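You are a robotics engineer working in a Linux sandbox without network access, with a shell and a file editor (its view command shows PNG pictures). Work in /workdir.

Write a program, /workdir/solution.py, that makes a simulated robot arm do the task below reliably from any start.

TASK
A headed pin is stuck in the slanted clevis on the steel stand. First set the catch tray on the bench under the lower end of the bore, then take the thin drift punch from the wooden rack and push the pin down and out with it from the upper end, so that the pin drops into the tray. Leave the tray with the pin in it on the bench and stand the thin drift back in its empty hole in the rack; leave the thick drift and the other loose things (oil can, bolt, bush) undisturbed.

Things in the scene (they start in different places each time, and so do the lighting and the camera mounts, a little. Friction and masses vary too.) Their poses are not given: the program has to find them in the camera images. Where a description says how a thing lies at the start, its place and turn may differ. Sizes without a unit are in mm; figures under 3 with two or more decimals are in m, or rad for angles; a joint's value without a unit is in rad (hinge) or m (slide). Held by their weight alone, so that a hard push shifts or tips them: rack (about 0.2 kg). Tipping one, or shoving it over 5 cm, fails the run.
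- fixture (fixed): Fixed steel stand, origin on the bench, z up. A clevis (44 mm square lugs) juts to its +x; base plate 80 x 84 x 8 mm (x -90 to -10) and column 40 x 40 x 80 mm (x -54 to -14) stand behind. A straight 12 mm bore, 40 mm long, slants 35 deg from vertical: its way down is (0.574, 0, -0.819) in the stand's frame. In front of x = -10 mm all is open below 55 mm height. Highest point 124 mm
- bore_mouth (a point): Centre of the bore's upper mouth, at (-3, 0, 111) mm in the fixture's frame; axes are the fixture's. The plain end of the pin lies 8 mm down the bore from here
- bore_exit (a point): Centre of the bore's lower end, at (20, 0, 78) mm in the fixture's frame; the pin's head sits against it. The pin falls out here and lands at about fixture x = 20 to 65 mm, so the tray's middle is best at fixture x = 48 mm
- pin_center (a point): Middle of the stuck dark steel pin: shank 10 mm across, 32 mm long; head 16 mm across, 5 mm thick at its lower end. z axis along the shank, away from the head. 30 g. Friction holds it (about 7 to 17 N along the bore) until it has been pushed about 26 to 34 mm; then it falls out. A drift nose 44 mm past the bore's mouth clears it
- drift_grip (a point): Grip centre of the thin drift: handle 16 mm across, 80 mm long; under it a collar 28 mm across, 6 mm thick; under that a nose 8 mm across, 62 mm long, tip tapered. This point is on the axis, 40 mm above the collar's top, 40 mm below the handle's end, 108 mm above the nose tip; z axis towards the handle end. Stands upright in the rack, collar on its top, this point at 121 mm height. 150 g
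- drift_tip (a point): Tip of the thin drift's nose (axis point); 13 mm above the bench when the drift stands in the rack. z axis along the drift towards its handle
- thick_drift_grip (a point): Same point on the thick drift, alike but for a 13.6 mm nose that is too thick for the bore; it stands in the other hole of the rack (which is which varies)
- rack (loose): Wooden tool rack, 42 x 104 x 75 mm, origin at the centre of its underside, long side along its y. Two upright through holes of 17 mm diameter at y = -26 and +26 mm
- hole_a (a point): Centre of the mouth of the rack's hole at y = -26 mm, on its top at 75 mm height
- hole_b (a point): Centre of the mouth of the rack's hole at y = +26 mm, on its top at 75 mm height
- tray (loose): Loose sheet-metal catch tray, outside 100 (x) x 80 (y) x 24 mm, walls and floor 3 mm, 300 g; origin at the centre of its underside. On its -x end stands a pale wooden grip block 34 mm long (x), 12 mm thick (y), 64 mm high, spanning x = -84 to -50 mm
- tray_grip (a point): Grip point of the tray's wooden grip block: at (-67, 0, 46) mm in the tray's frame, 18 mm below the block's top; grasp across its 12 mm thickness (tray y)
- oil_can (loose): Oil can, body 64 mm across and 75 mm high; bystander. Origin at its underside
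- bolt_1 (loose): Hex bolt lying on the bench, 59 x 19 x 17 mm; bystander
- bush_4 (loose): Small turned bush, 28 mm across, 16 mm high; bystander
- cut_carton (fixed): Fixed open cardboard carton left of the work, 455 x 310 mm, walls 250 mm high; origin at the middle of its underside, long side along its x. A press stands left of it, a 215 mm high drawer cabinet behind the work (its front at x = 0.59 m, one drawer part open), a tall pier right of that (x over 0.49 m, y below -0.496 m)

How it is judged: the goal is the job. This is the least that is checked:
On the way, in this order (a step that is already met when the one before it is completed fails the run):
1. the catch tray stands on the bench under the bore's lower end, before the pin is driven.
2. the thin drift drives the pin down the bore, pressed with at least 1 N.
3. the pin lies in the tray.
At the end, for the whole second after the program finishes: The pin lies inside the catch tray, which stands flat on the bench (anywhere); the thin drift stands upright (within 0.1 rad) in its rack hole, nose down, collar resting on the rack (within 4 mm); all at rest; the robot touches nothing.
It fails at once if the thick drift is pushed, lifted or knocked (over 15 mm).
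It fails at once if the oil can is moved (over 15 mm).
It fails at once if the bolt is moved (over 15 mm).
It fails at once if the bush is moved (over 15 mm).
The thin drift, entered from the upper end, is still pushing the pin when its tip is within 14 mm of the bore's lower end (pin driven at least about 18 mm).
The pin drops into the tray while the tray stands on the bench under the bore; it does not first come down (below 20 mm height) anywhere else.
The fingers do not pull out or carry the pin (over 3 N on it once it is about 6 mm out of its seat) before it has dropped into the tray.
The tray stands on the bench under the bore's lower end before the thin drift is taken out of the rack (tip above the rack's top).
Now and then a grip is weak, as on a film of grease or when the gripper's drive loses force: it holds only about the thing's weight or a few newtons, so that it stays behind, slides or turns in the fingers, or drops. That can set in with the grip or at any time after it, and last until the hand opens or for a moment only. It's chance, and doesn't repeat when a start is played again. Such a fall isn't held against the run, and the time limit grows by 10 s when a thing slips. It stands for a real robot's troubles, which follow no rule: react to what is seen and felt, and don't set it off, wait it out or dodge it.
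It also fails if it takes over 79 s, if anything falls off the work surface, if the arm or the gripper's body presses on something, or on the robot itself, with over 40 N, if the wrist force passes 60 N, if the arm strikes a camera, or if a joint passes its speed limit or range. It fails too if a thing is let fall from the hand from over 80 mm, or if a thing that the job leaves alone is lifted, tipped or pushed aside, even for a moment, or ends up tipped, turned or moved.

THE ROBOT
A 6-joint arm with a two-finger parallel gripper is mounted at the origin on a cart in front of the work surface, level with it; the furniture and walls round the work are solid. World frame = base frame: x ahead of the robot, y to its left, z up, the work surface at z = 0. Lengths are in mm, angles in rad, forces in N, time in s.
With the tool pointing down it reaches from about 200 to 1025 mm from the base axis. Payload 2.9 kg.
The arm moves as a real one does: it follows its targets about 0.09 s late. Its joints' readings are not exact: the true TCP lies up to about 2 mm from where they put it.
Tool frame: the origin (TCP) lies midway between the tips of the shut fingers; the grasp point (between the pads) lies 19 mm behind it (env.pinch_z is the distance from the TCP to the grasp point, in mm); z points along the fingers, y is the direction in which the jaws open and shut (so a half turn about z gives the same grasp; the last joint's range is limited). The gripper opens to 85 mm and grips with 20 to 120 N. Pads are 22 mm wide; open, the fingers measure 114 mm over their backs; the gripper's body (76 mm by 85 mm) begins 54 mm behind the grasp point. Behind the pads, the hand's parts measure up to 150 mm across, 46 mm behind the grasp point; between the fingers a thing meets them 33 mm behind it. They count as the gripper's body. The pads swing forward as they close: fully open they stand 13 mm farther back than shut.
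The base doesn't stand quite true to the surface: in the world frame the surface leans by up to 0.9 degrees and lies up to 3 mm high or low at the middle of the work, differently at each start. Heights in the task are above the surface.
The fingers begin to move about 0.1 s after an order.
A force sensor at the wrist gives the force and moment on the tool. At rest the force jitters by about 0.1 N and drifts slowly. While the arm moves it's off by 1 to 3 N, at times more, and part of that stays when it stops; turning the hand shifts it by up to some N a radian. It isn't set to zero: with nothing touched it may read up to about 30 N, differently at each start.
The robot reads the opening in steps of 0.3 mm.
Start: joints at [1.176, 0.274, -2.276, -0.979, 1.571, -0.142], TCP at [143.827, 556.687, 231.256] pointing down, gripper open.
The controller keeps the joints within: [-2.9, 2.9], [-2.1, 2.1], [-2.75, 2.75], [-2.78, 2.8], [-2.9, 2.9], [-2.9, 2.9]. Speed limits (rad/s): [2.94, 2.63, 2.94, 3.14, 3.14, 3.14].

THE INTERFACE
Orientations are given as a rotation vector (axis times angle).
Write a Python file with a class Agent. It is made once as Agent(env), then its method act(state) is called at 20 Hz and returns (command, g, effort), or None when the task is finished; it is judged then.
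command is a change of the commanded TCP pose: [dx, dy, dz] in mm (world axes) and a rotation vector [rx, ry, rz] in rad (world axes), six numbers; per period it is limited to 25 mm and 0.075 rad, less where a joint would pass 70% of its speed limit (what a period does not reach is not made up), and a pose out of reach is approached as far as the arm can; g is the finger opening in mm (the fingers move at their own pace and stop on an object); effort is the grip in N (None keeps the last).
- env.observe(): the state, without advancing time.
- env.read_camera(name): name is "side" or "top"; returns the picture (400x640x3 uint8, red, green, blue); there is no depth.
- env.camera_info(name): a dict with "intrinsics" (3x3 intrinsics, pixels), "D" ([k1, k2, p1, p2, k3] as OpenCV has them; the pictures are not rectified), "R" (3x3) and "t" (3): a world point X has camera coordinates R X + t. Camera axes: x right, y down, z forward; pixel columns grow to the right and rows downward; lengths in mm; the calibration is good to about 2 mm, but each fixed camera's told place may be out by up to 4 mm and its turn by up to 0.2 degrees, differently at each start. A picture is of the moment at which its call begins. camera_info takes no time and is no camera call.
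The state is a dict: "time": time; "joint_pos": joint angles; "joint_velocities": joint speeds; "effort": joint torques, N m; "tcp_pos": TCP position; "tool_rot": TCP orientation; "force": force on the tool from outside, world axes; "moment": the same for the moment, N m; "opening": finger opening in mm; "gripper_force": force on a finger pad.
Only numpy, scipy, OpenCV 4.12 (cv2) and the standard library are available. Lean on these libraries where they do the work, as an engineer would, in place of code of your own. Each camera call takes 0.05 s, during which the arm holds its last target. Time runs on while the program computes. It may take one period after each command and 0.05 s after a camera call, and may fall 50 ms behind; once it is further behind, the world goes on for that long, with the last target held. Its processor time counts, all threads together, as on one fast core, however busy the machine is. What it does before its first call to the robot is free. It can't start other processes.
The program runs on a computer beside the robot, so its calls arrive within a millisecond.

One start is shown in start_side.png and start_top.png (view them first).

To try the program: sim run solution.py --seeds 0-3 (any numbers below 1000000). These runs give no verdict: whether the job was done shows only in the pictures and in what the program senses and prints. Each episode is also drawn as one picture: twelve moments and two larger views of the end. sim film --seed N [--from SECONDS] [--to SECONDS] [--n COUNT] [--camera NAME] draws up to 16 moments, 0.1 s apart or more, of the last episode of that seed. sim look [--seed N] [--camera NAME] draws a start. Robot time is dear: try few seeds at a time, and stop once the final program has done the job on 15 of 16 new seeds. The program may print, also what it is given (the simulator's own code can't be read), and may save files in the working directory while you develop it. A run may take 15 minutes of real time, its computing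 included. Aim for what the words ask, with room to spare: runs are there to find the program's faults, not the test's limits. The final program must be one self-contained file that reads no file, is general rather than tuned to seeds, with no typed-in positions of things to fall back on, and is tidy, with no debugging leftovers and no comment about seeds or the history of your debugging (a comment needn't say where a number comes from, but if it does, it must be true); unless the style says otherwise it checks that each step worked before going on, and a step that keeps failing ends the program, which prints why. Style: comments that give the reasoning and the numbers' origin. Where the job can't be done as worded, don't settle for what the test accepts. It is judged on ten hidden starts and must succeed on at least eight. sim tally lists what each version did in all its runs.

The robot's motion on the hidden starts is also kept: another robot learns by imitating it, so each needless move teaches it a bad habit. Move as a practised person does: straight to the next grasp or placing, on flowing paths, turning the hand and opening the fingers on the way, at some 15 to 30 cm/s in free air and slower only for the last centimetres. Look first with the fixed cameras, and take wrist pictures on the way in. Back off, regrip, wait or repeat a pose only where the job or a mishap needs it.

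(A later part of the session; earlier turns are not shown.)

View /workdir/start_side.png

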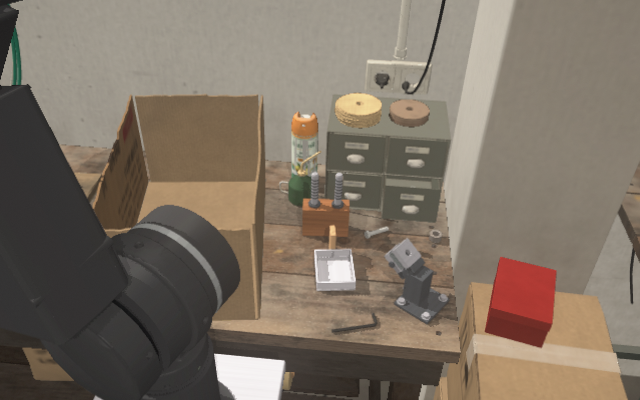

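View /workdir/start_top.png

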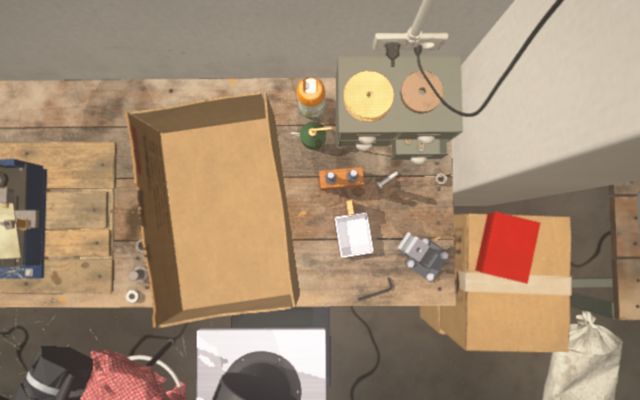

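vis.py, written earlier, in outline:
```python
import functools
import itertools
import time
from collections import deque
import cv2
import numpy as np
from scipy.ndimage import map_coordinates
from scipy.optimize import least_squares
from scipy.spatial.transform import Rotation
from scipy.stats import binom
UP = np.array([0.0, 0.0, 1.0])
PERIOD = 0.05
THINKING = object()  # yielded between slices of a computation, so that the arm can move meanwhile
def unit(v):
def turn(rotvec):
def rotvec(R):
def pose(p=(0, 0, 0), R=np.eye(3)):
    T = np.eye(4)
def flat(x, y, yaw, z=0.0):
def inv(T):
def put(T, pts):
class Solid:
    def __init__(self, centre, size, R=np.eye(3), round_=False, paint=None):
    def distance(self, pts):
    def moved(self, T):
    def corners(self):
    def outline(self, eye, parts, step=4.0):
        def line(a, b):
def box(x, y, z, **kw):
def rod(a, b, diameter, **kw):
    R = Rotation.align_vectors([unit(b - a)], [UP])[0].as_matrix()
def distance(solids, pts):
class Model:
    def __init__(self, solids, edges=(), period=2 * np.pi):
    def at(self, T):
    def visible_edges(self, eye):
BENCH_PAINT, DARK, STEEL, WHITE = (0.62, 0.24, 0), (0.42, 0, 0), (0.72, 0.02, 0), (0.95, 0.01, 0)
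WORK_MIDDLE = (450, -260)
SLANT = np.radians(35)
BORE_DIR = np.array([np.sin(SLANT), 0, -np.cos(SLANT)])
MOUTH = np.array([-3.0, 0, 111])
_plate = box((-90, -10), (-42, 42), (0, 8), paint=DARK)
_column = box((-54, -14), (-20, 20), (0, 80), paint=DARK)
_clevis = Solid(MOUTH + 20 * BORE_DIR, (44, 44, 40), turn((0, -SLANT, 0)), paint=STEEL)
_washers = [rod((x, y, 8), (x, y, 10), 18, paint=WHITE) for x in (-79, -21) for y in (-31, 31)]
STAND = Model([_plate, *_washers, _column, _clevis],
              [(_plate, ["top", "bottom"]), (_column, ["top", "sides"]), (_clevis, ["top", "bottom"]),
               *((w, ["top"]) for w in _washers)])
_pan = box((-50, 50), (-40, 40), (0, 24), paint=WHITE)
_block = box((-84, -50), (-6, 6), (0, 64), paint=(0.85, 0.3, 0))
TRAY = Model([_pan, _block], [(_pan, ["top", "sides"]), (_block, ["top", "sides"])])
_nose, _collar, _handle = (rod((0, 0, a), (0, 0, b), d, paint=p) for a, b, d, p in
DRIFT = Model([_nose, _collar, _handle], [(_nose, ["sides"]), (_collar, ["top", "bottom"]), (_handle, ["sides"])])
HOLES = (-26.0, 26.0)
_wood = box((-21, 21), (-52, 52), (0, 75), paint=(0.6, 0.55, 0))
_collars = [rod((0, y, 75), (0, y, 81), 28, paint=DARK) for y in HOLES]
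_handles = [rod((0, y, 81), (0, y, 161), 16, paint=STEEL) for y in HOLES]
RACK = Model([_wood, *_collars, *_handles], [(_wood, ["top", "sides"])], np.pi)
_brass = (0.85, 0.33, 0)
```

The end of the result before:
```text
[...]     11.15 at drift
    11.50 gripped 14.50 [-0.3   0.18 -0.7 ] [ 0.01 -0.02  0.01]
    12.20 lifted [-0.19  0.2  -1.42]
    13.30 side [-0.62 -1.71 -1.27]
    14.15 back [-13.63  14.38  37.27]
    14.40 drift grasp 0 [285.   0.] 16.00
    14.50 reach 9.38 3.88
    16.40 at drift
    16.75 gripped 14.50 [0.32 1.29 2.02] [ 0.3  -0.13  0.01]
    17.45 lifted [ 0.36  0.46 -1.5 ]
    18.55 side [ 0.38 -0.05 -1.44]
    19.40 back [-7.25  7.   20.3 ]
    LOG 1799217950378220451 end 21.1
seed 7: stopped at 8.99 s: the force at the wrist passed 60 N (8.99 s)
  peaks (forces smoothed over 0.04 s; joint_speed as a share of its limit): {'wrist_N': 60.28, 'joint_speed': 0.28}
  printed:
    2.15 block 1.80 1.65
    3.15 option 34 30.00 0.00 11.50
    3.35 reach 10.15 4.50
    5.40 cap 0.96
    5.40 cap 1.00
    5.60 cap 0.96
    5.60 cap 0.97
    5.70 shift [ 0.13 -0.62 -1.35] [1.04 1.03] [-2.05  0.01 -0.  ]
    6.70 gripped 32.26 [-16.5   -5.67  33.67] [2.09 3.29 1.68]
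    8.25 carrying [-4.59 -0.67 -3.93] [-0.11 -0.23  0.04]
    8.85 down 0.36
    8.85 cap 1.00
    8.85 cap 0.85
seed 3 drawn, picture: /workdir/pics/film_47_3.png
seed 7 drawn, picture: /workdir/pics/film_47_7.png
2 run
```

```bash
cd /workdir; cat > show.py <<'E'
import sys,pickle
from vis import *
np.set_printoptions(precision=1,suppress=True,linewidth=220,floatmode='fixed')
d=pickle.load(open(f'data/run{sys.argv[1]}.pkl','rb'));L=d['log'];a,b=map(float,sys.argv[2:4]);st=int(sys.argv[4]) if len(sys.argv)>4 else 1
t=np.array([l['time'] for l in L]);D=np.array([l['des'][:3,3] for l in L])
for l in [l for l in L if a<=l['time']<=b][::st]:
    dd=np.array([np.interp(l['time']-.14,t,D[:,i]) for i in range(3)])
    print('%.2f'%l['time'],l['tcp_pos'],'err',l['tcp_pos']-dd,'F',l['f'],'M',l['m']*10,'%.1f %.0f %.0f'%(l['opening'],l['g'],l['gripper_force']))
E
python3 show.py 3 5.3 14.6; python3 show.py 3 16.4 21
```

View /workdir/pics/film_47_3.png

```text
5.30 [ 429.6 -268.2   78.1] err [-0.2  0.5  6.5] F [ 3.2 -1.5 -0.1] M [-1.4 -1.4  0.1] 26.0 26 0
5.35 [ 429.3 -268.3   72.9] err [-0.5  0.7  6.0] F [ 2.7 -0.9 -0.5] M [-1.0 -0.8  0.0] 26.0 26 0
5.40 [ 429.0 -267.9   67.5] err [-0.6  1.0  4.8] F [ 2.7 -0.8 -0.1] M [-1.1 -1.0  0.1] 26.0 26 0
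5.45 [ 428.8 -267.6   62.3] err [-0.6  1.1  3.6] F [ 3.0 -1.3 -0.0] M [-1.1 -1.2  0.0] 26.0 26 0
5.50 [ 428.6 -267.3   57.5] err [-0.6  1.0  2.5] F [ 2.4 -1.3 -1.0] M [-1.1 -1.1  0.1] 26.0 26 0
5.55 [ 428.5 -267.1   53.1] err [-0.3  0.8  1.7] F [ 3.1 -1.4 -1.0] M [-1.1 -1.1  0.0] 26.0 26 0
5.60 [ 428.4 -267.0   49.1] err [-0.0  0.4  1.3] F [ 2.8 -1.3 -0.5] M [-1.2 -1.1  0.1] 26.0 26 0
5.65 [ 428.1 -266.6   45.3] err [0.0 0.3 0.9] F [ 3.0 -1.0 -0.1] M [-1.1 -1.0  0.1] 26.0 26 0
5.70 [ 427.4 -266.0   41.8] err [-0.2  0.4  0.5] F [ 2.4 -0.5 -0.0] M [-1.2 -1.1  0.0] 26.0 26 0
5.75 [ 426.6 -265.3   38.5] err [-0.6  0.6  0.1] F [ 2.8 -0.9 -0.2] M [-1.2 -1.1  0.0] 26.0 26 0
5.80 [ 425.9 -264.6   35.9] err [-0.9  0.9 -0.3] F [ 2.5 -1.2 -0.9] M [-1.1 -1.0  0.0] 26.0 26 0
5.85 [ 425.4 -264.0   34.0] err [-1.1  1.2 -0.6] F [ 2.2 -1.1 -0.9] M [-1.2 -1.0 -0.0] 26.0 26 0
5.90 [ 425.4 -263.6   33.0] err [-1.0  1.4 -0.8] F [-0.1  0.2 -0.0] M [ 0.0 -0.0 -0.0] 26.0 0 0
5.95 [ 425.6 -263.5   32.8] err [-0.7  1.4 -0.6] F [ 0.4 -0.1  0.1] M [ 0.0 -0.0  0.0] 26.0 0 0
6.00 [ 425.8 -263.5   33.0] err [-0.5  1.4 -0.4] F [ 0.1 -0.1  0.4] M [ 0.1 -0.1  0.1] 26.0 0 0
6.05 [ 425.9 -263.4   33.0] err [-0.4  1.4 -0.4] F [ 0.3 -0.0  0.5] M [-0.0 -0.1  0.1] 20.1 0 0
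6.10 [ 426.0 -263.4   33.1] err [-0.3  1.5 -0.3] F [8.8 5.8 6.1] M [ 10.4 -13.4  -3.5] 12.7 0 4
6.15 [ 426.2 -263.4   33.3] err [-0.1  1.4 -0.1] F [-6.6  4.9 12.3] M [12.3 15.6  0.7] 10.1 0 107
6.20 [ 426.2 -263.4   33.3] err [-0.1  1.4 -0.1] F [-6.6  4.7 13.0] M [12.0 16.0  0.7] 10.1 0 107
6.25 [ 426.2 -263.4   33.2] err [-0.1  1.4 -0.1] F [-6.8  4.7 13.0] M [12.3 16.0  0.7] 10.1 0 107
6.30 [ 426.2 -263.4   33.3] err [-0.1  1.4 -0.1] F [-6.7  4.7 13.0] M [12.1 16.1  0.8] 10.1 0 107
6.35 [ 426.2 -263.4   33.2] err [-0.1  1.4 -0.1] F [-6.7  5.0 12.8] M [12.1 16.0  0.7] 10.1 0 107
6.40 [ 426.3 -263.4   33.3] err [-0.0  1.4 -0.1] F [-0.5  1.2 -2.2] M [1.2 1.2 0.5] 10.1 0 107
6.45 [ 426.4 -263.6   33.8] err [0.1 1.3 0.0] F [ 0.7 -0.6 -2.5] M [-2.6 -2.3  0.0] 10.1 0 107
6.50 [ 426.2 -263.4   34.4] err [-0.1  1.5 -0.3] F [ 0.2  0.0 -3.1] M [-2.1 -1.6  0.0] 10.1 0 107
6.55 [ 426.0 -263.2   35.6] err [-0.3  1.7 -0.6] F [ 0.0  0.2 -3.6] M [-2.0 -1.6  0.1] 10.1 0 107
6.60 [ 426.2 -263.3   38.0] err [-0.1  1.5 -0.5] F [ 0.5  0.1 -2.6] M [-2.0 -1.6  0.0] 10.1 0 107
6.65 [ 426.5 -263.8   41.2] err [0.2 1.2 0.1] F [ 0.7  0.8 -3.2] M [-1.6 -1.9 -0.1] 10.1 0 107
6.70 [ 426.7 -264.6   44.6] err [0.5 0.8 1.0] F [ 0.2  0.9 -2.9] M [-1.5 -1.6  0.0] 10.1 0 107
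6.75 [ 427.0 -266.2   47.7] err [0.7 0.5 2.0] F [ 0.9  1.3 -2.3] M [-0.9 -1.6 -0.2] 10.1 0 107
6.80 [ 427.2 -269.3   49.9] err [1.1 0.2 2.9] F [ 0.6  1.0 -2.8] M [-0.6 -1.6 -0.2] 10.1 0 107
6.85 [ 427.1 -274.4   51.1] err [ 1.0 -0.4  3.3] F [ 0.3  0.9 -2.9] M [-1.0 -1.6 -0.1] 10.1 0 107
6.90 [ 426.8 -281.0   51.3] err [ 0.9 -0.9  3.1] F [ 0.7  0.8 -3.3] M [-1.1 -1.6 -0.1] 10.1 0 107
6.95 [ 426.5 -288.9   51.5] err [ 0.9 -1.4  2.9] F [ 0.4  1.1 -3.6] M [-1.2 -1.6 -0.1] 10.1 0 107
7.00 [ 426.0 -298.1   51.8] err [ 0.9 -2.2  3.0] F [ 1.1  0.3 -2.9] M [-1.5 -1.6 -0.0] 10.1 0 107
7.05 [ 425.5 -308.0   52.4] err [ 1.0 -2.9  3.2] F [ 1.2  0.3 -2.7] M [-1.8 -1.6  0.1] 10.1 0 107
7.10 [ 424.6 -318.0   52.6] err [ 0.9 -3.5  3.2] F [ 1.5  0.2 -2.8] M [-2.1 -1.8 -0.1] 10.1 0 107
7.15 [ 423.3 -327.7   52.3] err [ 0.5 -3.6  2.6] F [ 1.7  0.1 -3.9] M [-2.1 -1.7  0.0] 10.1 0 107
7.20 [ 421.8 -337.1   51.6] err [ 0.1 -3.5  1.9] F [ 0.7 -0.4 -2.9] M [-2.1 -1.7 -0.0] 10.1 0 107
7.25 [ 420.0 -346.2   50.8] err [-0.4 -3.1  1.2] F [ 0.7  0.1 -2.8] M [-2.1 -1.6  0.1] 10.1 0 107
7.30 [ 418.2 -355.2   50.1] err [-0.7 -2.7  0.6] F [ 0.6 -0.1 -3.4] M [-2.1 -1.5  0.1] 10.1 0 107
7.35 [ 416.3 -364.1   49.3] err [-0.9 -2.3  0.2] F [ 0.3 -0.0 -2.8] M [-2.2 -1.5  0.0] 10.1 0 107
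7.40 [ 414.4 -372.8   48.6] err [-0.9 -1.9 -0.1] F [ 0.4 -0.1 -3.4] M [-2.4 -1.5  0.0] 10.1 0 107
7.45 [ 412.5 -380.9   48.0] err [-0.9 -1.7 -0.3] F [ 0.4 -0.2 -2.7] M [-2.6 -1.4  0.1] 10.1 0 107
7.50 [ 410.8 -388.2   47.4] err [-0.9 -1.6 -0.4] F [ 1.4 -0.7 -2.7] M [-2.8 -1.5  0.2] 10.1 0 107
7.55 [ 409.3 -394.2   46.9] err [-0.8 -1.5 -0.5] F [ 0.7 -1.1 -3.5] M [-3.0 -1.3  0.2] 10.1 0 107
7.60 [ 408.1 -398.8   46.3] err [-0.6 -1.4 -0.4] F [ 0.0 -0.8 -2.8] M [-2.7 -1.0  0.2] 10.1 0 107
7.65 [ 407.5 -401.8   45.7] err [-0.4 -1.3 -0.1] F [ 0.4 -1.1 -2.3] M [-3.0 -1.3  0.2] 10.1 0 107
7.70 [ 406.8 -402.9   44.0] err [-0.6 -0.7 -0.3] F [ 0.3 -0.8 -2.7] M [-2.6 -1.1  0.2] 10.1 0 107
7.75 [ 406.5 -403.0   42.1] err [-0.7 -0.1 -0.3] F [ 0.2 -0.2 -2.9] M [-2.3 -1.2  0.1] 10.1 0 107
7.80 [ 406.5 -403.0   40.0] err [-0.7  0.0 -0.2] F [ 0.4 -1.0 -2.6] M [-2.4 -1.5  0.0] 10.1 0 107
7.85 [ 406.4 -402.8   37.7] err [-0.8  0.2 -0.5] F [ 0.4 -0.7 -2.6] M [-2.3 -1.5  0.0] 10.1 0 107
7.90 [ 406.1 -402.5   35.6] err [-1.0  0.5 -1.0] F [ 0.2 -0.3 -2.6] M [-2.1 -1.4 -0.0] 10.1 0 107
7.95 [ 406.0 -402.3   34.0] err [-1.2  0.8 -1.4] F [ 0.4  0.1 -2.9] M [-2.2 -1.5  0.1] 10.1 0 107
8.00 [ 405.9 -402.2   33.2] err [-1.2  0.8 -1.4] F [ 0.3  0.1 -3.0] M [-2.1 -1.4  0.0] 10.1 0 107
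8.05 [ 406.0 -402.3   32.8] err [-1.1  0.7 -1.1] F [ 0.6 -0.2 -2.7] M [-2.1 -1.4  0.1] 10.1 0 107
8.10 [ 406.2 -402.5   32.6] err [-1.0  0.5 -0.6] F [ 0.4  0.5 -1.7] M [ 0.7 -0.6  0.1] 10.1 0 107
8.15 [ 406.3 -402.7   32.4] err [-0.9  0.3 -0.1] F [-4.3  4.9 12.4] M [14.4 10.0  1.2] 10.1 24 109
8.30 [ 406.7 -403.2   32.2] err [ 0.4 -0.5 -0.1] F [-18.2  25.8  49.7] M [66.6 45.5  1.6] 10.1 24 114
8.35 [ 406.7 -403.2   32.3] err [ 0.4 -0.5 -0.1] F [-17.5  25.3  46.7] M [65.1 44.1  1.5] 10.1 24 114
8.40 [ 406.7 -403.3   32.2] err [ 0.5 -0.6 -0.1] F [1.0 0.1 0.1] M [ 0.3 -0.5 -0.0] 16.0 24 0
8.45 [ 406.7 -403.3   32.3] err [ 0.5 -0.6 -0.1] F [ 0.5 -0.0  0.3] M [ 0.1 -0.1  0.1] 23.1 24 0
8.50 [ 406.7 -403.3   32.3] err [ 0.5 -0.6 -0.1] F [ 0.3 -0.2  0.3] M [ 0.0 -0.1  0.0] 24.0 24 0
8.55 [ 406.7 -403.3   32.3] err [ 0.5 -0.6 -0.1] F [ 0.4 -0.3  0.2] M [-0.1 -0.0  0.1] 24.0 24 0
8.60 [ 406.7 -403.3   32.3] err [ 0.5 -0.6 -0.1] F [ 0.4 -0.1  0.2] M [-0.0 -0.1  0.1] 24.0 24 0
8.65 [ 406.6 -403.1   32.1] err [ 0.3 -0.4 -0.3] F [0.5 0.2 0.2] M [ 0.1 -0.0  0.1] 24.0 28 0
8.70 [ 406.4 -402.9   32.3] err [ 0.2 -0.2 -0.5] F [0.4 0.0 0.1] M [ 0.0 -0.0  0.1] 24.0 28 0
8.75 [ 406.4 -402.9   33.2] err [ 0.1 -0.2 -0.3] F [ 0.3  0.2 -0.1] M [ 0.0 -0.1  0.1] 24.0 28 0
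8.80 [ 406.5 -403.0   35.0] err [ 0.2 -0.3 -0.1] F [0.2 0.1 0.0] M [ 0.1 -0.0  0.0] 27.8 28 0
8.85 [ 406.5 -403.0   37.8] err [ 0.2 -0.3  0.1] F [ 0.4 -0.1 -0.2] M [ 0.0 -0.1  0.0] 28.1 28 0
8.90 [ 406.5 -402.9   41.4] err [ 0.2 -0.2  0.4] F [ 0.6 -0.4 -0.3] M [-0.0 -0.0  0.0] 28.1 28 0
8.95 [ 406.4 -402.9   45.7] err [ 0.1 -0.1  0.8] F [ 0.9 -0.0  0.3] M [-0.0 -0.2  0.2] 28.1 28 0
9.00 [ 406.4 -402.9   50.4] err [ 0.1 -0.2  1.5] F [ 1.1 -0.5  0.1] M [ 0.0 -0.1  0.0] 28.1 28 0
9.05 [ 406.6 -403.1   55.2] err [ 0.3 -0.4  2.2] F [ 0.4  0.4 -0.2] M [-0.1  0.1  0.1] 28.1 28 0
9.10 [ 407.1 -402.8   59.9] err [ 0.8 -0.3  2.8] F [ 1.2 -0.2  0.3] M [-0.2  0.1  0.2] 28.1 28 0
9.15 [ 408.0 -402.0   64.6] err [1.4 0.0 3.1] F [ 1.0 -0.7  0.2] M [-0.1 -0.1  0.1] 28.1 28 0
9.20 [ 408.7 -400.6   69.4] err [1.7 0.1 3.0] F [ 0.5 -0.6  0.4] M [-0.3 -0.1  0.1] 28.1 28 0
9.25 [ 409.4 -398.1   74.5] err [1.5 0.2 2.6] F [ 0.1 -0.8  0.4] M [-0.5  0.2  0.1] 28.1 28 0
9.30 [ 410.7 -394.0   80.1] err [1.4 0.6 2.1] F [ 0.1 -1.2  0.8] M [-0.2  0.1  0.1] 28.1 28 0
9.35 [ 412.4 -388.5   86.4] err [0.9 0.7 1.6] F [-0.2 -0.7  0.1] M [-0.2  0.2  0.1] 28.1 28 0
9.40 [ 414.7 -381.7   93.5] err [0.6 0.6 1.4] F [ 0.0 -1.0  0.7] M [-0.2  0.2  0.2] 28.1 28 0
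9.45 [ 417.7 -373.4  100.9] err [0.3 0.6 1.3] F [-0.4 -1.3  1.0] M [-0.2  0.2  0.1] 28.1 28 0
9.50 [ 421.3 -363.8  108.4] err [0.0 0.5 1.3] F [ 1.1 -1.7  1.5] M [0.1 0.1 0.2] 28.1 28 0
9.55 [ 425.2 -353.4  115.8] err [-0.2  0.6  1.3] F [ 0.4 -1.1  1.0] M [0.2 0.1 0.2] 28.1 28 0
9.60 [ 429.4 -342.4  122.9] err [-0.4  0.7  1.4] F [ 0.5 -0.6  1.3] M [ 0.3 -0.0  0.0] 28.1 28 0
9.65 [ 433.8 -331.2  129.6] err [-0.5  0.8  1.5] F [ 0.0 -0.6  0.7] M [0.3 0.1 0.1] 28.1 28 0
9.70 [ 438.3 -319.8  135.9] err [-0.6  0.8  1.5] F [ 0.5 -0.7  0.6] M [0.4 0.1 0.0] 28.1 28 0
9.75 [ 442.9 -308.3  141.9] err [-0.7  0.9  1.5] F [1.4 0.1 0.9] M [0.5 0.1 0.1] 28.1 28 0
9.80 [ 447.5 -296.7  147.5] err [-0.8  0.8  1.4] F [0.1 0.2 1.1] M [0.5 0.1 0.1] 28.1 28 0
9.85 [ 452.3 -285.0  152.8] err [-0.9  0.8  1.3] F [ 1.0 -1.1  1.0] M [0.5 0.2 0.1] 28.1 28 0
9.90 [ 457.1 -273.1  157.7] err [-1.0  1.0  1.1] F [ 0.7 -0.7  1.1] M [0.6 0.2 0.0] 28.1 28 0
9.95 [ 461.9 -260.9  162.1] err [-1.1  1.2  0.8] F [ 0.8 -0.3  0.4] M [0.8 0.3 0.1] 28.1 28 0
10.00 [ 467.1 -248.7  166.5] err [-1.0  1.4  0.9] F [ 0.7 -0.3 -0.6] M [0.7 0.1 0.2] 28.1 28 0
10.05 [ 472.2 -236.8  170.4] err [-0.8  1.2  1.1] F [ 1.0  0.6 -0.2] M [0.8 0.0 0.1] 28.1 28 0
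10.10 [ 477.2 -225.1  173.6] err [-0.8  1.0  1.3] F [1.1 0.6 0.9] M [1.0 0.1 0.2] 28.1 28 0
10.15 [ 482.0 -213.8  175.1] err [-0.8  0.9  0.8] F [ 1.0  0.3 -0.5] M [ 1.1 -0.1  0.1] 28.1 28 0
10.20 [ 486.5 -203.4  176.2] err [-0.6  0.8  1.3] F [0.3 0.7 0.5] M [1.4 0.2 0.1] 28.1 28 0
10.25 [ 490.7 -194.6  177.0] err [-0.1  0.6  2.9] F [1.4 0.1 0.8] M [ 1.5 -0.0  0.1] 28.1 28 0
10.30 [ 494.1 -187.5  176.1] err [0.4 0.5 4.5] F [0.6 0.2 1.7] M [ 1.6 -0.1  0.1] 28.1 28 0
10.35 [ 496.3 -182.2  173.4] err [0.6 0.6 5.4] F [0.9 0.8 0.6] M [ 1.7 -0.1  0.1] 28.1 28 0
10.40 [ 497.4 -178.7  169.1] err [0.5 1.0 5.3] F [1.0 1.3 0.3] M [ 1.7 -0.0  0.2] 28.1 28 0
10.45 [ 497.6 -176.7  164.0] err [0.2 1.4 4.6] F [0.3 0.4 0.1] M [1.5 0.2 0.2] 28.1 28 0
10.50 [ 497.5 -175.9  159.0] err [-0.1  1.6  3.8] F [0.2 0.4 0.8] M [1.4 0.3 0.2] 28.1 28 0
10.55 [ 497.4 -175.8  154.5] err [-0.3  1.5  3.4] F [0.7 0.2 0.1] M [1.1 0.2 0.2] 28.1 28 0
10.60 [ 497.5 -175.9  150.6] err [-0.2  1.4  3.4] F [ 0.8 -0.1 -0.0] M [1.2 0.3 0.2] 28.1 28 0
10.65 [ 497.8 -176.2  147.3] err [0.1 1.1 3.6] F [ 0.2  0.1 -0.6] M [1.3 0.2 0.1] 28.1 28 0
10.70 [ 498.2 -176.5  143.9] err [0.4 0.7 3.7] F [ 1.2 -0.1  0.4] M [1.1 0.2 0.1] 28.1 28 0
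10.75 [ 498.4 -176.7  140.1] err [0.5 0.6 3.2] F [ 1.3  0.3 -0.1] M [1.1 0.1 0.1] 28.1 28 0
10.80 [ 498.3 -176.6  136.1] err [0.4 0.5 2.3] F [0.6 0.2 0.4] M [1.1 0.2 0.1] 28.1 28 0
10.85 [ 498.1 -176.6  132.2] err [0.2 0.6 1.3] F [ 1.3  0.5 -0.0] M [1.1 0.1 0.2] 28.1 28 0
10.90 [ 497.9 -176.5  128.6] err [-0.0  0.6  0.5] F [ 0.6 -0.2  0.0] M [1.2 0.2 0.1] 28.1 28 0
10.95 [ 497.8 -176.5  125.4] err [-0.2  0.7 -0.0] F [ 0.9  0.3 -0.3] M [1.2 0.3 0.1] 28.1 28 0
11.00 [ 497.6 -176.4  122.7] err [-0.3  0.7 -0.4] F [ 1.4 -0.2  0.0] M [1.1 0.2 0.1] 28.1 28 0
11.05 [ 497.5 -176.3  120.5] err [-0.5  0.8 -0.8] F [0.7 0.0 0.3] M [1.1 0.2 0.1] 28.1 28 0
11.10 [ 497.4 -176.3  119.0] err [-0.6  0.8 -1.0] F [ 1.1  0.1 -0.1] M [1.1 0.1 0.1] 28.1 28 0
11.15 [ 497.4 -176.3  118.4] err [-0.6  0.8 -1.1] F [ 0.0 -0.1  0.0] M [0.0 0.1 0.0] 28.1 0 0
11.20 [ 497.6 -176.4  118.4] err [-0.4  0.7 -0.8] F [-0.1  0.3  0.6] M [-0.0  0.1  0.0] 28.1 0 0
11.25 [ 497.7 -176.4  118.5] err [-0.3  0.7 -0.6] F [-0.3  0.2  0.3] M [ 0.1 -0.0 -0.1] 28.1 0 0
11.30 [ 497.7 -176.5  118.6] err [-0.3  0.6 -0.6] F [-0.2 -0.1  0.0] M [ 0.0 -0.0  0.0] 22.2 0 0
11.35 [ 497.8 -176.5  118.7] err [-0.2  0.6 -0.5] F [1.5 1.9 9.4] M [ 3.6 -5.5  0.1] 15.1 0 41
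11.40 [ 497.9 -176.5  118.8] err [-0.1  0.6 -0.4] F [-1.3 -0.3 -0.0] M [-0.7  1.9  0.0] 14.5 0 59
11.45 [ 497.9 -176.5  118.8] err [-0.1  0.6 -0.4] F [-0.3  0.3 -0.6] M [ 0.0 -0.2 -0.1] 14.5 0 58
11.50 [ 497.9 -176.5  118.8] err [-0.1  0.6 -0.4] F [-0.3  0.2 -0.7] M [ 0.1 -0.2  0.1] 14.5 0 58
11.55 [ 497.9 -176.5  118.8] err [-0.1  0.6 -0.4] F [-0.4 -0.1 -0.6] M [-0.0 -0.1  0.1] 14.5 0 58
11.60 [ 497.9 -176.5  118.8] err [-0.1  0.5 -0.4] F [-0.3 -0.1 -0.7] M [-0.0 -0.2  0.0] 14.5 0 58
11.65 [ 497.9 -176.6  119.0] err [-0.1  0.5 -0.3] F [-0.2  0.0 -1.7] M [ 0.2  0.0 -0.0] 14.5 0 58
11.70 [ 498.2 -176.7  119.7] err [0.2 0.4 0.4] F [-0.2 -0.1 -1.0] M [-0.1 -0.2 -0.0] 14.5 0 58
11.75 [ 498.2 -176.7  120.4] err [0.2 0.4 0.7] F [-0.3  0.0 -1.7] M [ 0.1  0.1 -0.0] 14.5 0 58
11.80 [ 498.1 -176.7  121.0] err [0.1 0.4 1.0] F [-0.5  0.2 -1.6] M [ 0.1  0.0 -0.1] 14.5 0 58
11.85 [ 498.2 -176.7  121.7] err [0.2 0.4 1.3] F [-0.1  0.1 -1.6] M [ 0.1  0.1 -0.0] 14.5 0 58
11.90 [ 498.3 -176.7  122.2] err [0.3 0.3 1.6] F [-0.0  0.1 -1.3] M [ 0.1 -0.0 -0.1] 14.5 0 58
11.95 [ 498.3 -176.8  122.5] err [0.3 0.3 1.8] F [ 0.2  0.3 -1.5] M [0.1 0.0 0.0] 14.5 0 58
12.00 [ 498.3 -176.8  122.5] err [0.3 0.3 1.8] F [ 0.1  0.3 -1.3] M [0.0 0.0 0.1] 14.5 0 58
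12.05 [ 498.3 -176.8  122.5] err [0.3 0.3 1.8] F [-0.1  0.2 -1.6] M [ 0.2  0.0 -0.0] 14.5 0 58
12.10 [ 498.3 -176.8  122.5] err [0.3 0.3 1.8] F [-0.2  0.2 -1.3] M [0.1 0.0 0.0] 14.5 0 58
12.15 [ 498.3 -176.8  122.5] err [0.3 0.3 1.8] F [-0.1  0.2 -1.3] M [0.1 0.0 0.0] 14.5 0 58
12.20 [ 498.3 -176.8  122.5] err [0.3 0.3 1.8] F [-0.3  0.2 -1.5] M [ 0.1  0.0 -0.0] 14.5 0 58
12.25 [ 498.3 -176.8  122.5] err [0.3 0.3 1.8] F [ 0.0  0.2 -1.5] M [ 0.1 -0.0  0.0] 14.5 0 58
12.30 [ 498.3 -176.8  122.5] err [0.3 0.3 1.8] F [-0.1  0.3 -1.5] M [0.1 0.0 0.0] 14.5 0 58
12.35 [ 498.3 -176.8  122.5] err [0.3 0.3 1.8] F [-0.0  0.3 -1.4] M [0.1 0.1 0.0] 14.5 0 58
12.40 [ 498.3 -176.8  122.5] err [0.3 0.2 1.8] F [-0.0  0.2 -1.3] M [ 0.1  0.1 -0.0] 14.5 0 58
12.45 [ 498.3 -176.8  122.5] err [0.4 0.1 1.8] F [-0.1  0.1 -1.4] M [0.1 0.0 0.0] 14.5 0 58
12.50 [ 498.3 -176.8  122.5] err [ 0.5 -0.2  1.8] F [-0.2  0.3 -1.7] M [ 0.1  0.2 -0.0] 14.5 0 58
12.55 [ 498.6 -176.9  122.8] err [ 0.8 -0.6  2.2] F [-0.3  0.2 -1.3] M [0.2 0.1 0.0] 14.5 0 58
12.60 [ 498.9 -177.1  123.2] err [ 1.2 -1.2  2.5] F [ 0.1  0.3 -1.2] M [ 0.1 -0.0  0.0] 14.5 0 58
12.65 [ 498.9 -177.1  123.3] err [ 1.4 -1.6  2.7] F [ 0.1  0.1 -1.5] M [ 0.1 -0.1  0.0] 14.5 0 58
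12.70 [ 498.6 -176.9  123.2] err [ 1.1 -1.8  2.5] F [-0.3  0.0 -1.4] M [-0.1  0.1 -0.0] 14.5 0 58
12.75 [ 498.1 -176.3  123.0] err [ 0.7 -1.6  2.3] F [-0.1 -0.2 -1.4] M [ 0.1  0.1 -0.0] 14.5 0 58
12.80 [ 497.7 -175.6  122.8] err [ 0.4 -1.2  2.1] F [-0.4  0.2 -1.1] M [ 0.1  0.1 -0.0] 14.5 0 58
12.85 [ 497.5 -175.0  122.6] err [ 0.2 -0.8  1.9] F [-0.3  0.2 -1.4] M [0.1 0.1 0.1] 14.5 0 58
12.90 [ 497.4 -174.6  122.5] err [ 0.2 -0.5  1.9] F [-0.3  0.2 -1.4] M [-0.5  0.4  0.0] 14.5 0 58
12.95 [ 497.5 -174.4  122.6] err [ 0.3 -0.4  1.9] F [-0.3 -0.8 -1.6] M [-2.5  0.8  0.0] 14.5 0 58
13.00 [ 497.5 -174.3  122.6] err [ 0.4 -0.3  1.9] F [-0.6 -1.3 -1.5] M [-3.8  1.3  0.0] 14.5 0 58
13.05 [ 497.6 -174.2  122.6] err [ 0.4 -0.2  1.9] F [-0.7 -1.6 -1.3] M [-4.4  1.4 -0.1] 14.5 0 58
13.10 [ 497.6 -174.2  122.6] err [ 0.4 -0.2  1.9] F [-0.7 -1.6 -1.3] M [-4.3  1.2 -0.0] 14.5 0 58
13.15 [ 497.6 -174.2  122.6] err [ 0.4 -0.1  1.9] F [-0.6 -1.7 -1.4] M [-4.5  1.3  0.1] 14.5 0 58
13.20 [ 497.6 -174.1  122.6] err [ 0.4 -0.1  1.9] F [-0.7 -1.7 -1.2] M [-4.6  1.1 -0.0] 14.5 0 58
13.25 [ 497.6 -174.1  122.6] err [ 0.4 -0.1  1.9] F [-0.6 -1.8 -1.3] M [-4.6  1.1  0.0] 14.5 0 58
13.30 [ 497.6 -174.1  122.6] err [ 0.5 -0.0  1.9] F [-0.6 -1.7 -1.3] M [-4.6  1.1 -0.1] 14.5 0 58
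13.35 [ 497.6 -174.0  122.6] err [ 0.5 -0.0  1.9] F [-0.5 -1.8 -1.2] M [-4.6  1.0 -0.1] 14.5 0 58
13.40 [ 497.6 -174.0  122.6] err [ 0.5 -0.0  1.9] F [-0.5 -1.7 -1.3] M [-4.6  1.0 -0.0] 14.5 0 58
13.45 [ 497.6 -174.0  122.6] err [0.5 0.0 1.9] F [-0.7 -1.7 -1.0] M [-4.6  0.9 -0.1] 14.5 0 58
13.50 [ 497.5 -174.0  122.2] err [0.3 0.2 1.6] F [ 1.0 -1.7  0.3] M [-5.3 -2.3 -0.1] 14.5 0 59
13.55 [ 497.5 -174.0  121.6] err [0.3 0.4 0.9] F [ 0.1 -2.1  0.2] M [-5.7 -1.0 -0.1] 14.5 0 59
13.60 [ 497.6 -174.1  120.6] err [ 0.2  0.7 -0.1] F [ 0.8 -1.9 -0.4] M [-4.7 -2.1 -0.0] 14.5 0 59
13.65 [ 497.4 -174.4  119.1] err [-0.1  1.0 -1.6] F [ 1.1 -1.1 -0.3] M [-3.6 -1.8 -0.0] 14.5 0 59
13.70 [ 497.7 -175.0  118.5] err [ 0.0  1.0 -2.2] F [-9.7 12.6 54.6] M [23.3 18.1  0.4] 14.5 0 65
13.75 [ 498.2 -175.6  118.5] err [ 0.4  1.0 -2.0] F [-11.5  12.6  39.4] M [25.3 23.3  0.4] 14.5 0 63
13.80 [ 498.3 -175.7  118.6] err [ 0.4  1.2 -1.6] F [-11.7  13.0  34.5] M [25.8 23.7  0.5] 14.5 0 62
13.85 [ 498.4 -175.8  118.6] err [ 0.4  1.3 -1.2] F [-11.6  11.6  32.7] M [23.7 24.3  0.5] 14.5 0 62
13.90 [ 498.5 -175.8  118.6] err [ 0.5  1.3 -0.9] F [-12.9  13.3  35.7] M [26.5 27.5  0.5] 14.5 0 63
13.95 [ 498.6 -175.8  118.6] err [ 0.6  1.3 -0.7] F [-13.6  14.4  37.7] M [28.2 29.2  0.5] 14.5 0 63
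14.00 [ 498.6 -175.9  118.6] err [ 0.6  1.2 -0.6] F [-13.8  14.4  37.4] M [28.4 29.3  0.5] 14.5 0 63
14.05 [ 498.6 -175.9  118.6] err [ 0.6  1.2 -0.6] F [-13.5  14.3  37.2] M [28.4 29.3  0.5] 14.5 0 63
14.10 [ 498.6 -175.9  118.6] err [ 0.6  1.2 -0.6] F [-13.7  14.4  37.3] M [28.4 29.3  0.4] 14.5 0 63
14.15 [ 498.6 -175.9  118.6] err [ 0.6  1.2 -0.6] F [-13.6  14.4  37.2] M [28.4 29.2  0.5] 14.5 28 63
14.20 [ 498.6 -175.9  118.6] err [ 0.6  1.2 -0.6] F [-13.6  14.5  37.0] M [28.3 29.3  0.5] 14.5 28 63
14.25 [ 498.6 -175.9  118.6] err [ 0.6  1.2 -0.6] F [-13.6  14.5  37.2] M [28.4 29.3  0.5] 14.5 28 63
14.30 [ 498.5 -175.9  118.5] err [ 0.6  1.2 -0.7] F [0.1 0.5 0.6] M [ 0.3 -0.3 -0.0] 20.4 28 0
14.35 [ 498.5 -175.9  118.5] err [ 0.5  1.2 -0.7] F [-0.4 -0.1  0.1] M [ 0.0  0.2 -0.1] 27.2 28 0
14.40 [ 498.5 -175.9  118.5] err [ 0.5  1.2 -0.7] F [-0.3 -0.0  0.2] M [ 0.1  0.0 -0.1] 28.1 28 0
14.45 [ 498.5 -175.9  118.5] err [ 0.5  1.2 -0.7] F [-0.4  0.2  0.2] M [ 0.0  0.0 -0.1] 28.1 28 0
14.50 [ 498.4 -175.8  118.3] err [ 0.4  1.3 -1.0] F [-0.2  0.2  0.2] M [-0.0 -0.0 -0.0] 28.1 28 0
14.55 [ 497.8 -175.7  118.0] err [-0.2  1.4 -1.6] F [-0.5  0.2 -0.1] M [ 0.1  0.1 -0.0] 28.1 28 0
14.60 [ 497.3 -175.7  118.5] err [-0.7  1.4 -2.0] F [-0.6  0.0 -0.2] M [-0.0  0.0 -0.0] 28.1 28 0
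16.40 [ 511.0 -226.1  118.3] err [-0.4  1.2 -1.0] F [-0.2 -0.1  0.1] M [ 0.0 -0.0  0.0] 28.1 0 0
16.45 [ 511.1 -226.2  118.3] err [-0.3  1.1 -0.8] F [-0.1  0.2  0.6] M [-0.1  0.1 -0.0] 28.1 0 0
16.50 [ 511.1 -226.2  118.4] err [-0.2  1.1 -0.7] F [-0.0  0.1  0.5] M [ 0.0 -0.0 -0.0] 28.1 0 0
16.55 [ 511.1 -226.2  118.4] err [-0.2  1.1 -0.7] F [-0.0  0.1  0.3] M [0.1 0.1 0.0] 22.2 0 0
16.60 [ 511.2 -226.3  118.5] err [-0.1  1.1 -0.6] F [ 1.3  2.8 10.2] M [ 4.9 -4.8 -0.1] 15.1 0 41
16.65 [ 511.3 -226.3  118.5] err [-0.1  1.0 -0.5] F [0.4 1.5 2.5] M [ 3.1 -1.7  0.1] 14.5 0 59
16.70 [ 511.3 -226.3  118.5] err [-0.1  1.0 -0.5] F [0.3 1.3 2.2] M [ 2.8 -1.2  0.1] 14.5 0 58
16.75 [ 511.3 -226.3  118.6] err [-0.1  1.0 -0.5] F [0.3 1.3 2.0] M [ 3.0 -1.3  0.1] 14.5 0 58
16.80 [ 511.3 -226.3  118.6] err [-0.1  1.0 -0.5] F [0.4 1.3 1.8] M [ 2.9 -1.3  0.0] 14.5 0 58
16.85 [ 511.3 -226.3  118.5] err [-0.1  1.0 -0.5] F [0.3 1.3 2.0] M [ 2.9 -1.2  0.1] 14.5 0 58
16.90 [ 511.3 -226.4  118.7] err [-0.1  1.0 -0.4] F [-0.4  0.4 -1.9] M [0.1 0.4 0.1] 14.5 0 58
16.95 [ 511.5 -226.5  119.4] err [0.1 0.9 0.2] F [-0.1  0.5 -1.0] M [-0.1 -0.1  0.0] 14.5 0 58
17.00 [ 511.4 -226.4  120.0] err [0.0 1.0 0.4] F [ 0.1  0.4 -1.4] M [0.1 0.0 0.1] 14.5 0 58
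17.05 [ 511.4 -226.4  120.6] err [0.0 1.0 0.7] F [ 0.1  0.6 -1.3] M [0.1 0.1 0.0] 14.5 0 58
17.10 [ 511.5 -226.4  121.3] err [0.1 0.9 1.1] F [ 0.3  0.4 -1.2] M [ 0.0  0.1 -0.0] 14.5 0 58
17.15 [ 511.5 -226.5  121.9] err [0.2 0.9 1.4] F [ 0.4  0.4 -1.3] M [0.1 0.0 0.0] 14.5 0 58
17.20 [ 511.6 -226.5  122.2] err [0.2 0.8 1.7] F [ 0.4  0.7 -1.3] M [ 0.1  0.0 -0.0] 14.5 0 58
17.25 [ 511.6 -226.5  122.3] err [0.3 0.8 1.7] F [ 0.3  0.5 -1.2] M [0.1 0.0 0.1] 14.5 0 58
17.30 [ 511.6 -226.5  122.3] err [0.2 0.8 1.7] F [ 0.4  0.4 -1.3] M [0.1 0.0 0.1] 14.5 0 58
17.35 [ 511.6 -226.5  122.3] err [0.2 0.8 1.7] F [ 0.5  0.5 -1.4] M [ 0.0 -0.0  0.1] 14.5 0 58
17.40 [ 511.6 -226.5  122.3] err [0.2 0.8 1.7] F [ 0.1  0.5 -1.6] M [0.1 0.1 0.0] 14.5 0 58
17.45 [ 511.8 -226.6  122.4] err [0.4 0.7 1.8] F [ 0.4  0.4 -1.7] M [0.2 0.1 0.0] 14.5 0 58
17.50 [ 512.1 -226.8  122.6] err [0.7 0.5 2.0] F [ 0.3  0.3 -1.6] M [0.1 0.1 0.0] 14.5 0 58
17.55 [ 512.2 -226.9  122.7] err [0.9 0.4 2.1] F [ 0.4  0.2 -1.6] M [ 0.1 -0.1 -0.0] 14.5 0 58
17.60 [ 512.2 -226.9  122.7] err [0.9 0.4 2.1] F [ 0.4  0.5 -1.6] M [ 0.1  0.0 -0.0] 14.5 0 58
17.65 [ 512.2 -226.9  122.7] err [0.9 0.3 2.1] F [ 0.4  0.4 -1.7] M [ 0.1  0.1 -0.0] 14.5 0 58
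17.70 [ 512.2 -226.9  122.7] err [1.0 0.2 2.1] F [ 0.4  0.4 -1.7] M [ 0.2 -0.0 -0.1] 14.5 0 58
17.75 [ 512.3 -227.0  122.8] err [ 1.2 -0.1  2.2] F [ 0.4  0.3 -1.7] M [0.2 0.1 0.1] 14.5 0 58
17.80 [ 512.6 -227.2  123.2] err [ 1.7 -0.6  2.6] F [ 0.6  0.2 -1.1] M [-0.2 -0.2  0.0] 14.5 0 58
17.85 [ 512.5 -227.1  123.3] err [ 1.7 -0.8  2.7] F [ 0.3  0.7 -1.3] M [-0.0 -0.1  0.1] 14.5 0 58
17.90 [ 511.8 -226.7  123.0] err [ 1.3 -0.8  2.4] F [ 0.0  0.1 -1.6] M [ 0.0 -0.0  0.0] 14.5 0 58
17.95 [ 511.1 -226.2  122.6] err [ 0.8 -0.7  2.1] F [ 0.0  0.4 -1.5] M [ 0.1  0.1 -0.0] 14.5 0 58
18.00 [ 510.4 -225.8  122.3] err [ 0.3 -0.6  1.8] F [ 0.3  0.3 -1.5] M [ 0.1  0.1 -0.0] 14.5 0 58
18.05 [ 510.0 -225.5  122.1] err [ 0.0 -0.6  1.5] F [-0.1 -0.0 -1.7] M [0.1 0.2 0.0] 14.5 0 58
18.10 [ 509.8 -225.4  122.0] err [-0.1 -0.6  1.5] F [-0.1  0.1 -1.5] M [ 0.1  0.2 -0.0] 14.5 0 58
18.15 [ 509.7 -225.3  122.0] err [-0.1 -0.7  1.4] F [ 0.2 -0.0 -1.2] M [0.1 0.1 0.0] 14.5 0 58
18.20 [ 509.7 -225.3  122.0] err [-0.0 -0.8  1.5] F [ 0.3 -0.0 -1.3] M [-0.0  0.0  0.0] 14.5 0 58
18.25 [ 509.7 -225.3  122.0] err [-0.0 -0.8  1.5] F [ 0.3 -0.1 -1.4] M [0.0 0.1 0.1] 14.5 0 58
18.30 [ 509.7 -225.3  122.0] err [-0.0 -0.8  1.5] F [ 0.4  0.0 -1.5] M [-0.0  0.0  0.0] 14.5 0 58
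18.35 [ 509.7 -225.3  122.0] err [-0.0 -0.8  1.5] F [ 0.3  0.0 -1.2] M [0.0 0.0 0.1] 14.5 0 58
18.40 [ 509.7 -225.3  122.0] err [-0.0 -0.8  1.5] F [ 0.3 -0.1 -1.3] M [ 0.1  0.0 -0.0] 14.5 0 58
18.45 [ 509.7 -225.3  122.0] err [-0.0 -0.8  1.5] F [ 0.3 -0.1 -1.5] M [-0.2  0.1  0.0] 14.5 0 58
18.50 [ 509.8 -225.2  122.0] err [ 0.0 -0.6  1.5] F [ 0.4 -0.1 -1.4] M [-0.0  0.0  0.1] 14.5 0 58
18.55 [ 509.9 -224.9  122.0] err [ 0.1 -0.4  1.5] F [ 0.5  0.1 -1.6] M [ 0.1 -0.1  0.0] 14.5 0 58
18.60 [ 510.0 -224.8  122.0] err [ 0.2 -0.2  1.5] F [ 0.4  0.2 -1.5] M [ 0.1  0.0 -0.0] 14.5 0 58
18.65 [ 510.0 -224.7  122.0] err [ 0.3 -0.1  1.5] F [ 0.5  0.2 -1.5] M [ 0.2 -0.0  0.0] 14.5 0 58
18.70 [ 510.0 -224.7  122.0] err [ 0.2 -0.1  1.5] F [ 0.3  0.2 -1.5] M [ 0.0  0.0 -0.0] 14.5 0 58
18.75 [ 510.0 -224.7  122.0] err [0.2 0.0 1.4] F [ 0.4  0.1 -1.1] M [-0.0 -0.1  0.0] 14.5 0 58
18.80 [ 510.0 -224.7  121.5] err [0.1 0.2 0.9] F [ 0.3  0.4 -1.1] M [0.1 0.1 0.0] 14.5 0 58
18.85 [ 510.0 -224.7  120.2] err [-0.2  0.7 -0.4] F [-0.1  0.3 -1.4] M [0.1 0.1 0.0] 14.5 0 58
18.90 [ 510.1 -224.8  119.0] err [-0.4  1.1 -1.6] F [ 0.3  0.2 -1.6] M [ 0.1  0.1 -0.0] 14.5 0 58
18.95 [ 510.6 -225.2  118.5] err [-0.2  1.2 -2.0] F [-2.8  3.5 11.0] M [7.3 6.7 0.1] 14.5 0 60
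19.00 [ 511.2 -225.9  118.6] err [ 0.1  1.0 -1.8] F [-5.2  5.6 15.5] M [13.1 12.0  0.2] 14.5 0 60
19.05 [ 511.4 -226.2  118.7] err [ 0.2  0.9 -1.4] F [-5.9  6.3 17.3] M [15.0 13.9  0.2] 14.5 0 61
19.10 [ 511.5 -226.2  118.6] err [ 0.2  1.1 -1.1] F [-7.0  7.3 21.4] M [16.9 16.1  0.3] 14.5 0 61
19.15 [ 511.6 -226.3  118.7] err [ 0.2  1.0 -0.7] F [-6.7  6.8 18.9] M [16.0 15.9  0.2] 14.5 0 61
19.20 [ 511.7 -226.3  118.7] err [ 0.3  1.0 -0.5] F [-7.1  7.0 20.3] M [16.6 16.9  0.2] 14.5 0 61
19.25 [ 511.7 -226.3  118.7] err [ 0.3  1.0 -0.4] F [-7.1  7.0 20.3] M [16.6 16.9  0.2] 14.5 0 61
19.30 [ 511.7 -226.4  118.7] err [ 0.3  1.0 -0.4] F [-7.3  7.1 20.4] M [16.4 16.9  0.2] 14.5 0 61
19.35 [ 511.7 -226.3  118.7] err [ 0.3  1.0 -0.4] F [-7.3  7.0 20.3] M [16.5 16.9  0.3] 14.5 0 61
19.40 [ 511.7 -226.4  118.7] err [ 0.3  1.0 -0.4] F [-7.2  6.9 20.2] M [16.6 16.9  0.2] 14.5 0 61
19.45 [ 511.7 -226.4  118.7] err [ 0.3  1.0 -0.4] F [-7.2  6.9 20.3] M [16.6 16.9  0.2] 14.5 0 61
19.50 [ 511.7 -226.4  118.7] err [ 0.3  1.0 -0.4] F [-7.4  6.9 20.4] M [16.6 16.9  0.2] 14.5 0 61
19.55 [ 511.7 -226.4  118.7] err [ 0.3  1.0 -0.5] F [-7.2  7.0 20.2] M [16.5 16.9  0.2] 14.5 0 61
19.60 [ 511.6 -226.3  118.7] err [ 0.2  1.0 -0.8] F [-5.8  6.1 16.4] M [14.9 13.7  0.1] 14.5 0 61
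19.65 [ 511.1 -226.0  118.7] err [-0.3  1.4 -1.7] F [-2.4  4.7  7.7] M [10.9  6.2  0.2] 14.5 0 59
19.70 [ 510.3 -225.5  119.1] err [-1.1  1.9 -3.2] F [ 0.8  0.9 -1.8] M [ 0.4 -0.2 -0.0] 14.5 0 58
19.75 [ 509.5 -225.0  120.7] err [-1.9  2.3 -4.5] F [ 0.3  0.0 -2.0] M [-0.1  0.0 -0.0] 14.5 0 58
19.80 [ 509.1 -224.7  124.2] err [-2.3  2.6 -4.8] F [ 0.6 -0.0 -2.2] M [0.2 0.2 0.0] 14.5 0 58
19.85 [ 509.3 -224.9  129.7] err [-2.1  2.5 -3.9] F [ 0.6 -0.1 -2.4] M [0.1 0.1 0.0] 14.5 0 58
19.90 [ 510.1 -225.4  136.2] err [-1.3  2.0 -2.1] F [ 0.1  0.5 -1.1] M [-0.1 -0.0 -0.0] 14.5 0 58
19.95 [ 510.8 -225.8  142.6] err [-0.6  1.5 -0.5] F [-0.8  0.2 -1.4] M [ 0.1 -0.1  0.0] 14.5 0 58
20.00 [ 511.2 -226.1  148.3] err [-0.2  1.3  0.3] F [-0.1  0.6 -0.8] M [ 0.0 -0.1 -0.0] 14.5 0 58
20.05 [ 511.3 -226.1  153.3] err [-0.1  1.2  0.6] F [-0.0  0.3 -1.5] M [ 0.0 -0.1  0.1] 14.5 0 58
20.10 [ 511.2 -226.1  158.1] err [-0.2  1.3  0.5] F [ 0.3 -0.4 -2.3] M [ 0.0  0.0 -0.0] 14.5 0 58
20.15 [ 511.1 -226.0  162.6] err [-0.3  1.3  0.2] F [-0.4 -0.3 -1.9] M [0.1 0.0 0.1] 14.5 0 58
20.20 [ 511.0 -226.0  167.2] err [-0.4  1.4 -0.0] F [-0.0  0.1 -2.1] M [0.0 0.0 0.0] 14.5 0 58
20.25 [ 511.0 -225.9  171.9] err [-0.4  1.4 -0.2] F [ 0.3 -0.3 -1.8] M [-0.0  0.1  0.0] 14.5 0 58
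20.30 [ 511.0 -225.9  176.6] err [-0.4  1.4 -0.3] F [-0.4  1.1 -2.2] M [0.1 0.1 0.0] 14.5 0 58
20.35 [ 511.0 -226.0  181.4] err [-0.4  1.4 -0.4] F [-0.2  0.7 -2.1] M [0.1 0.1 0.0] 14.5 0 58
20.40 [ 511.1 -226.0  186.1] err [-0.3  1.4 -0.3] F [-0.3  0.1 -1.9] M [ 0.0  0.0 -0.0] 14.5 0 58
20.45 [ 511.2 -226.1  190.6] err [-0.2  1.3 -0.1] F [-0.1 -0.1 -1.5] M [ 0.2  0.0 -0.0] 14.5 0 58
20.50 [ 511.5 -226.3  194.7] err [0.1 1.1 0.5] F [-0.1  0.2 -0.7] M [0.1 0.0 0.0] 14.5 0 58
20.55 [ 511.8 -226.5  197.9] err [0.4 0.9 1.2] F [ 0.5 -0.0 -0.6] M [ 0.1 -0.0  0.0] 14.5 0 58
20.60 [ 512.1 -226.7  199.9] err [0.7 0.7 1.8] F [ 0.3  0.2 -0.8] M [ 0.0  0.0 -0.0] 14.5 0 58
20.65 [ 512.1 -226.7  200.6] err [0.8 0.7 1.8] F [ 0.2  0.1 -1.0] M [ 0.1 -0.1 -0.0] 14.5 0 58
20.70 [ 511.9 -226.6  200.4] err [0.6 0.8 1.4] F [-0.2  0.4 -1.6] M [0.4 0.1 0.1] 14.5 0 58
20.75 [ 511.7 -226.7  200.3] err [0.4 0.7 1.3] F [-0.1  0.1 -1.4] M [0.0 0.1 0.0] 14.5 0 58
20.80 [ 511.6 -226.9  200.3] err [0.3 0.5 1.2] F [ 0.0  0.2 -1.5] M [0.0 0.1 0.1] 14.5 0 58
20.85 [ 511.5 -227.0  200.3] err [0.2 0.3 1.2] F [ 0.1  0.1 -1.5] M [0.0 0.0 0.0] 14.5 0 58
20.90 [ 511.5 -227.1  200.3] err [0.1 0.2 1.2] F [ 0.2  0.1 -1.7] M [0.1 0.1 0.0] 14.5 0 58
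20.95 [ 511.5 -227.2  200.3] err [0.1 0.2 1.2] F [ 0.3  0.3 -1.5] M [ 0.1  0.1 -0.0] 14.5 0 58
```

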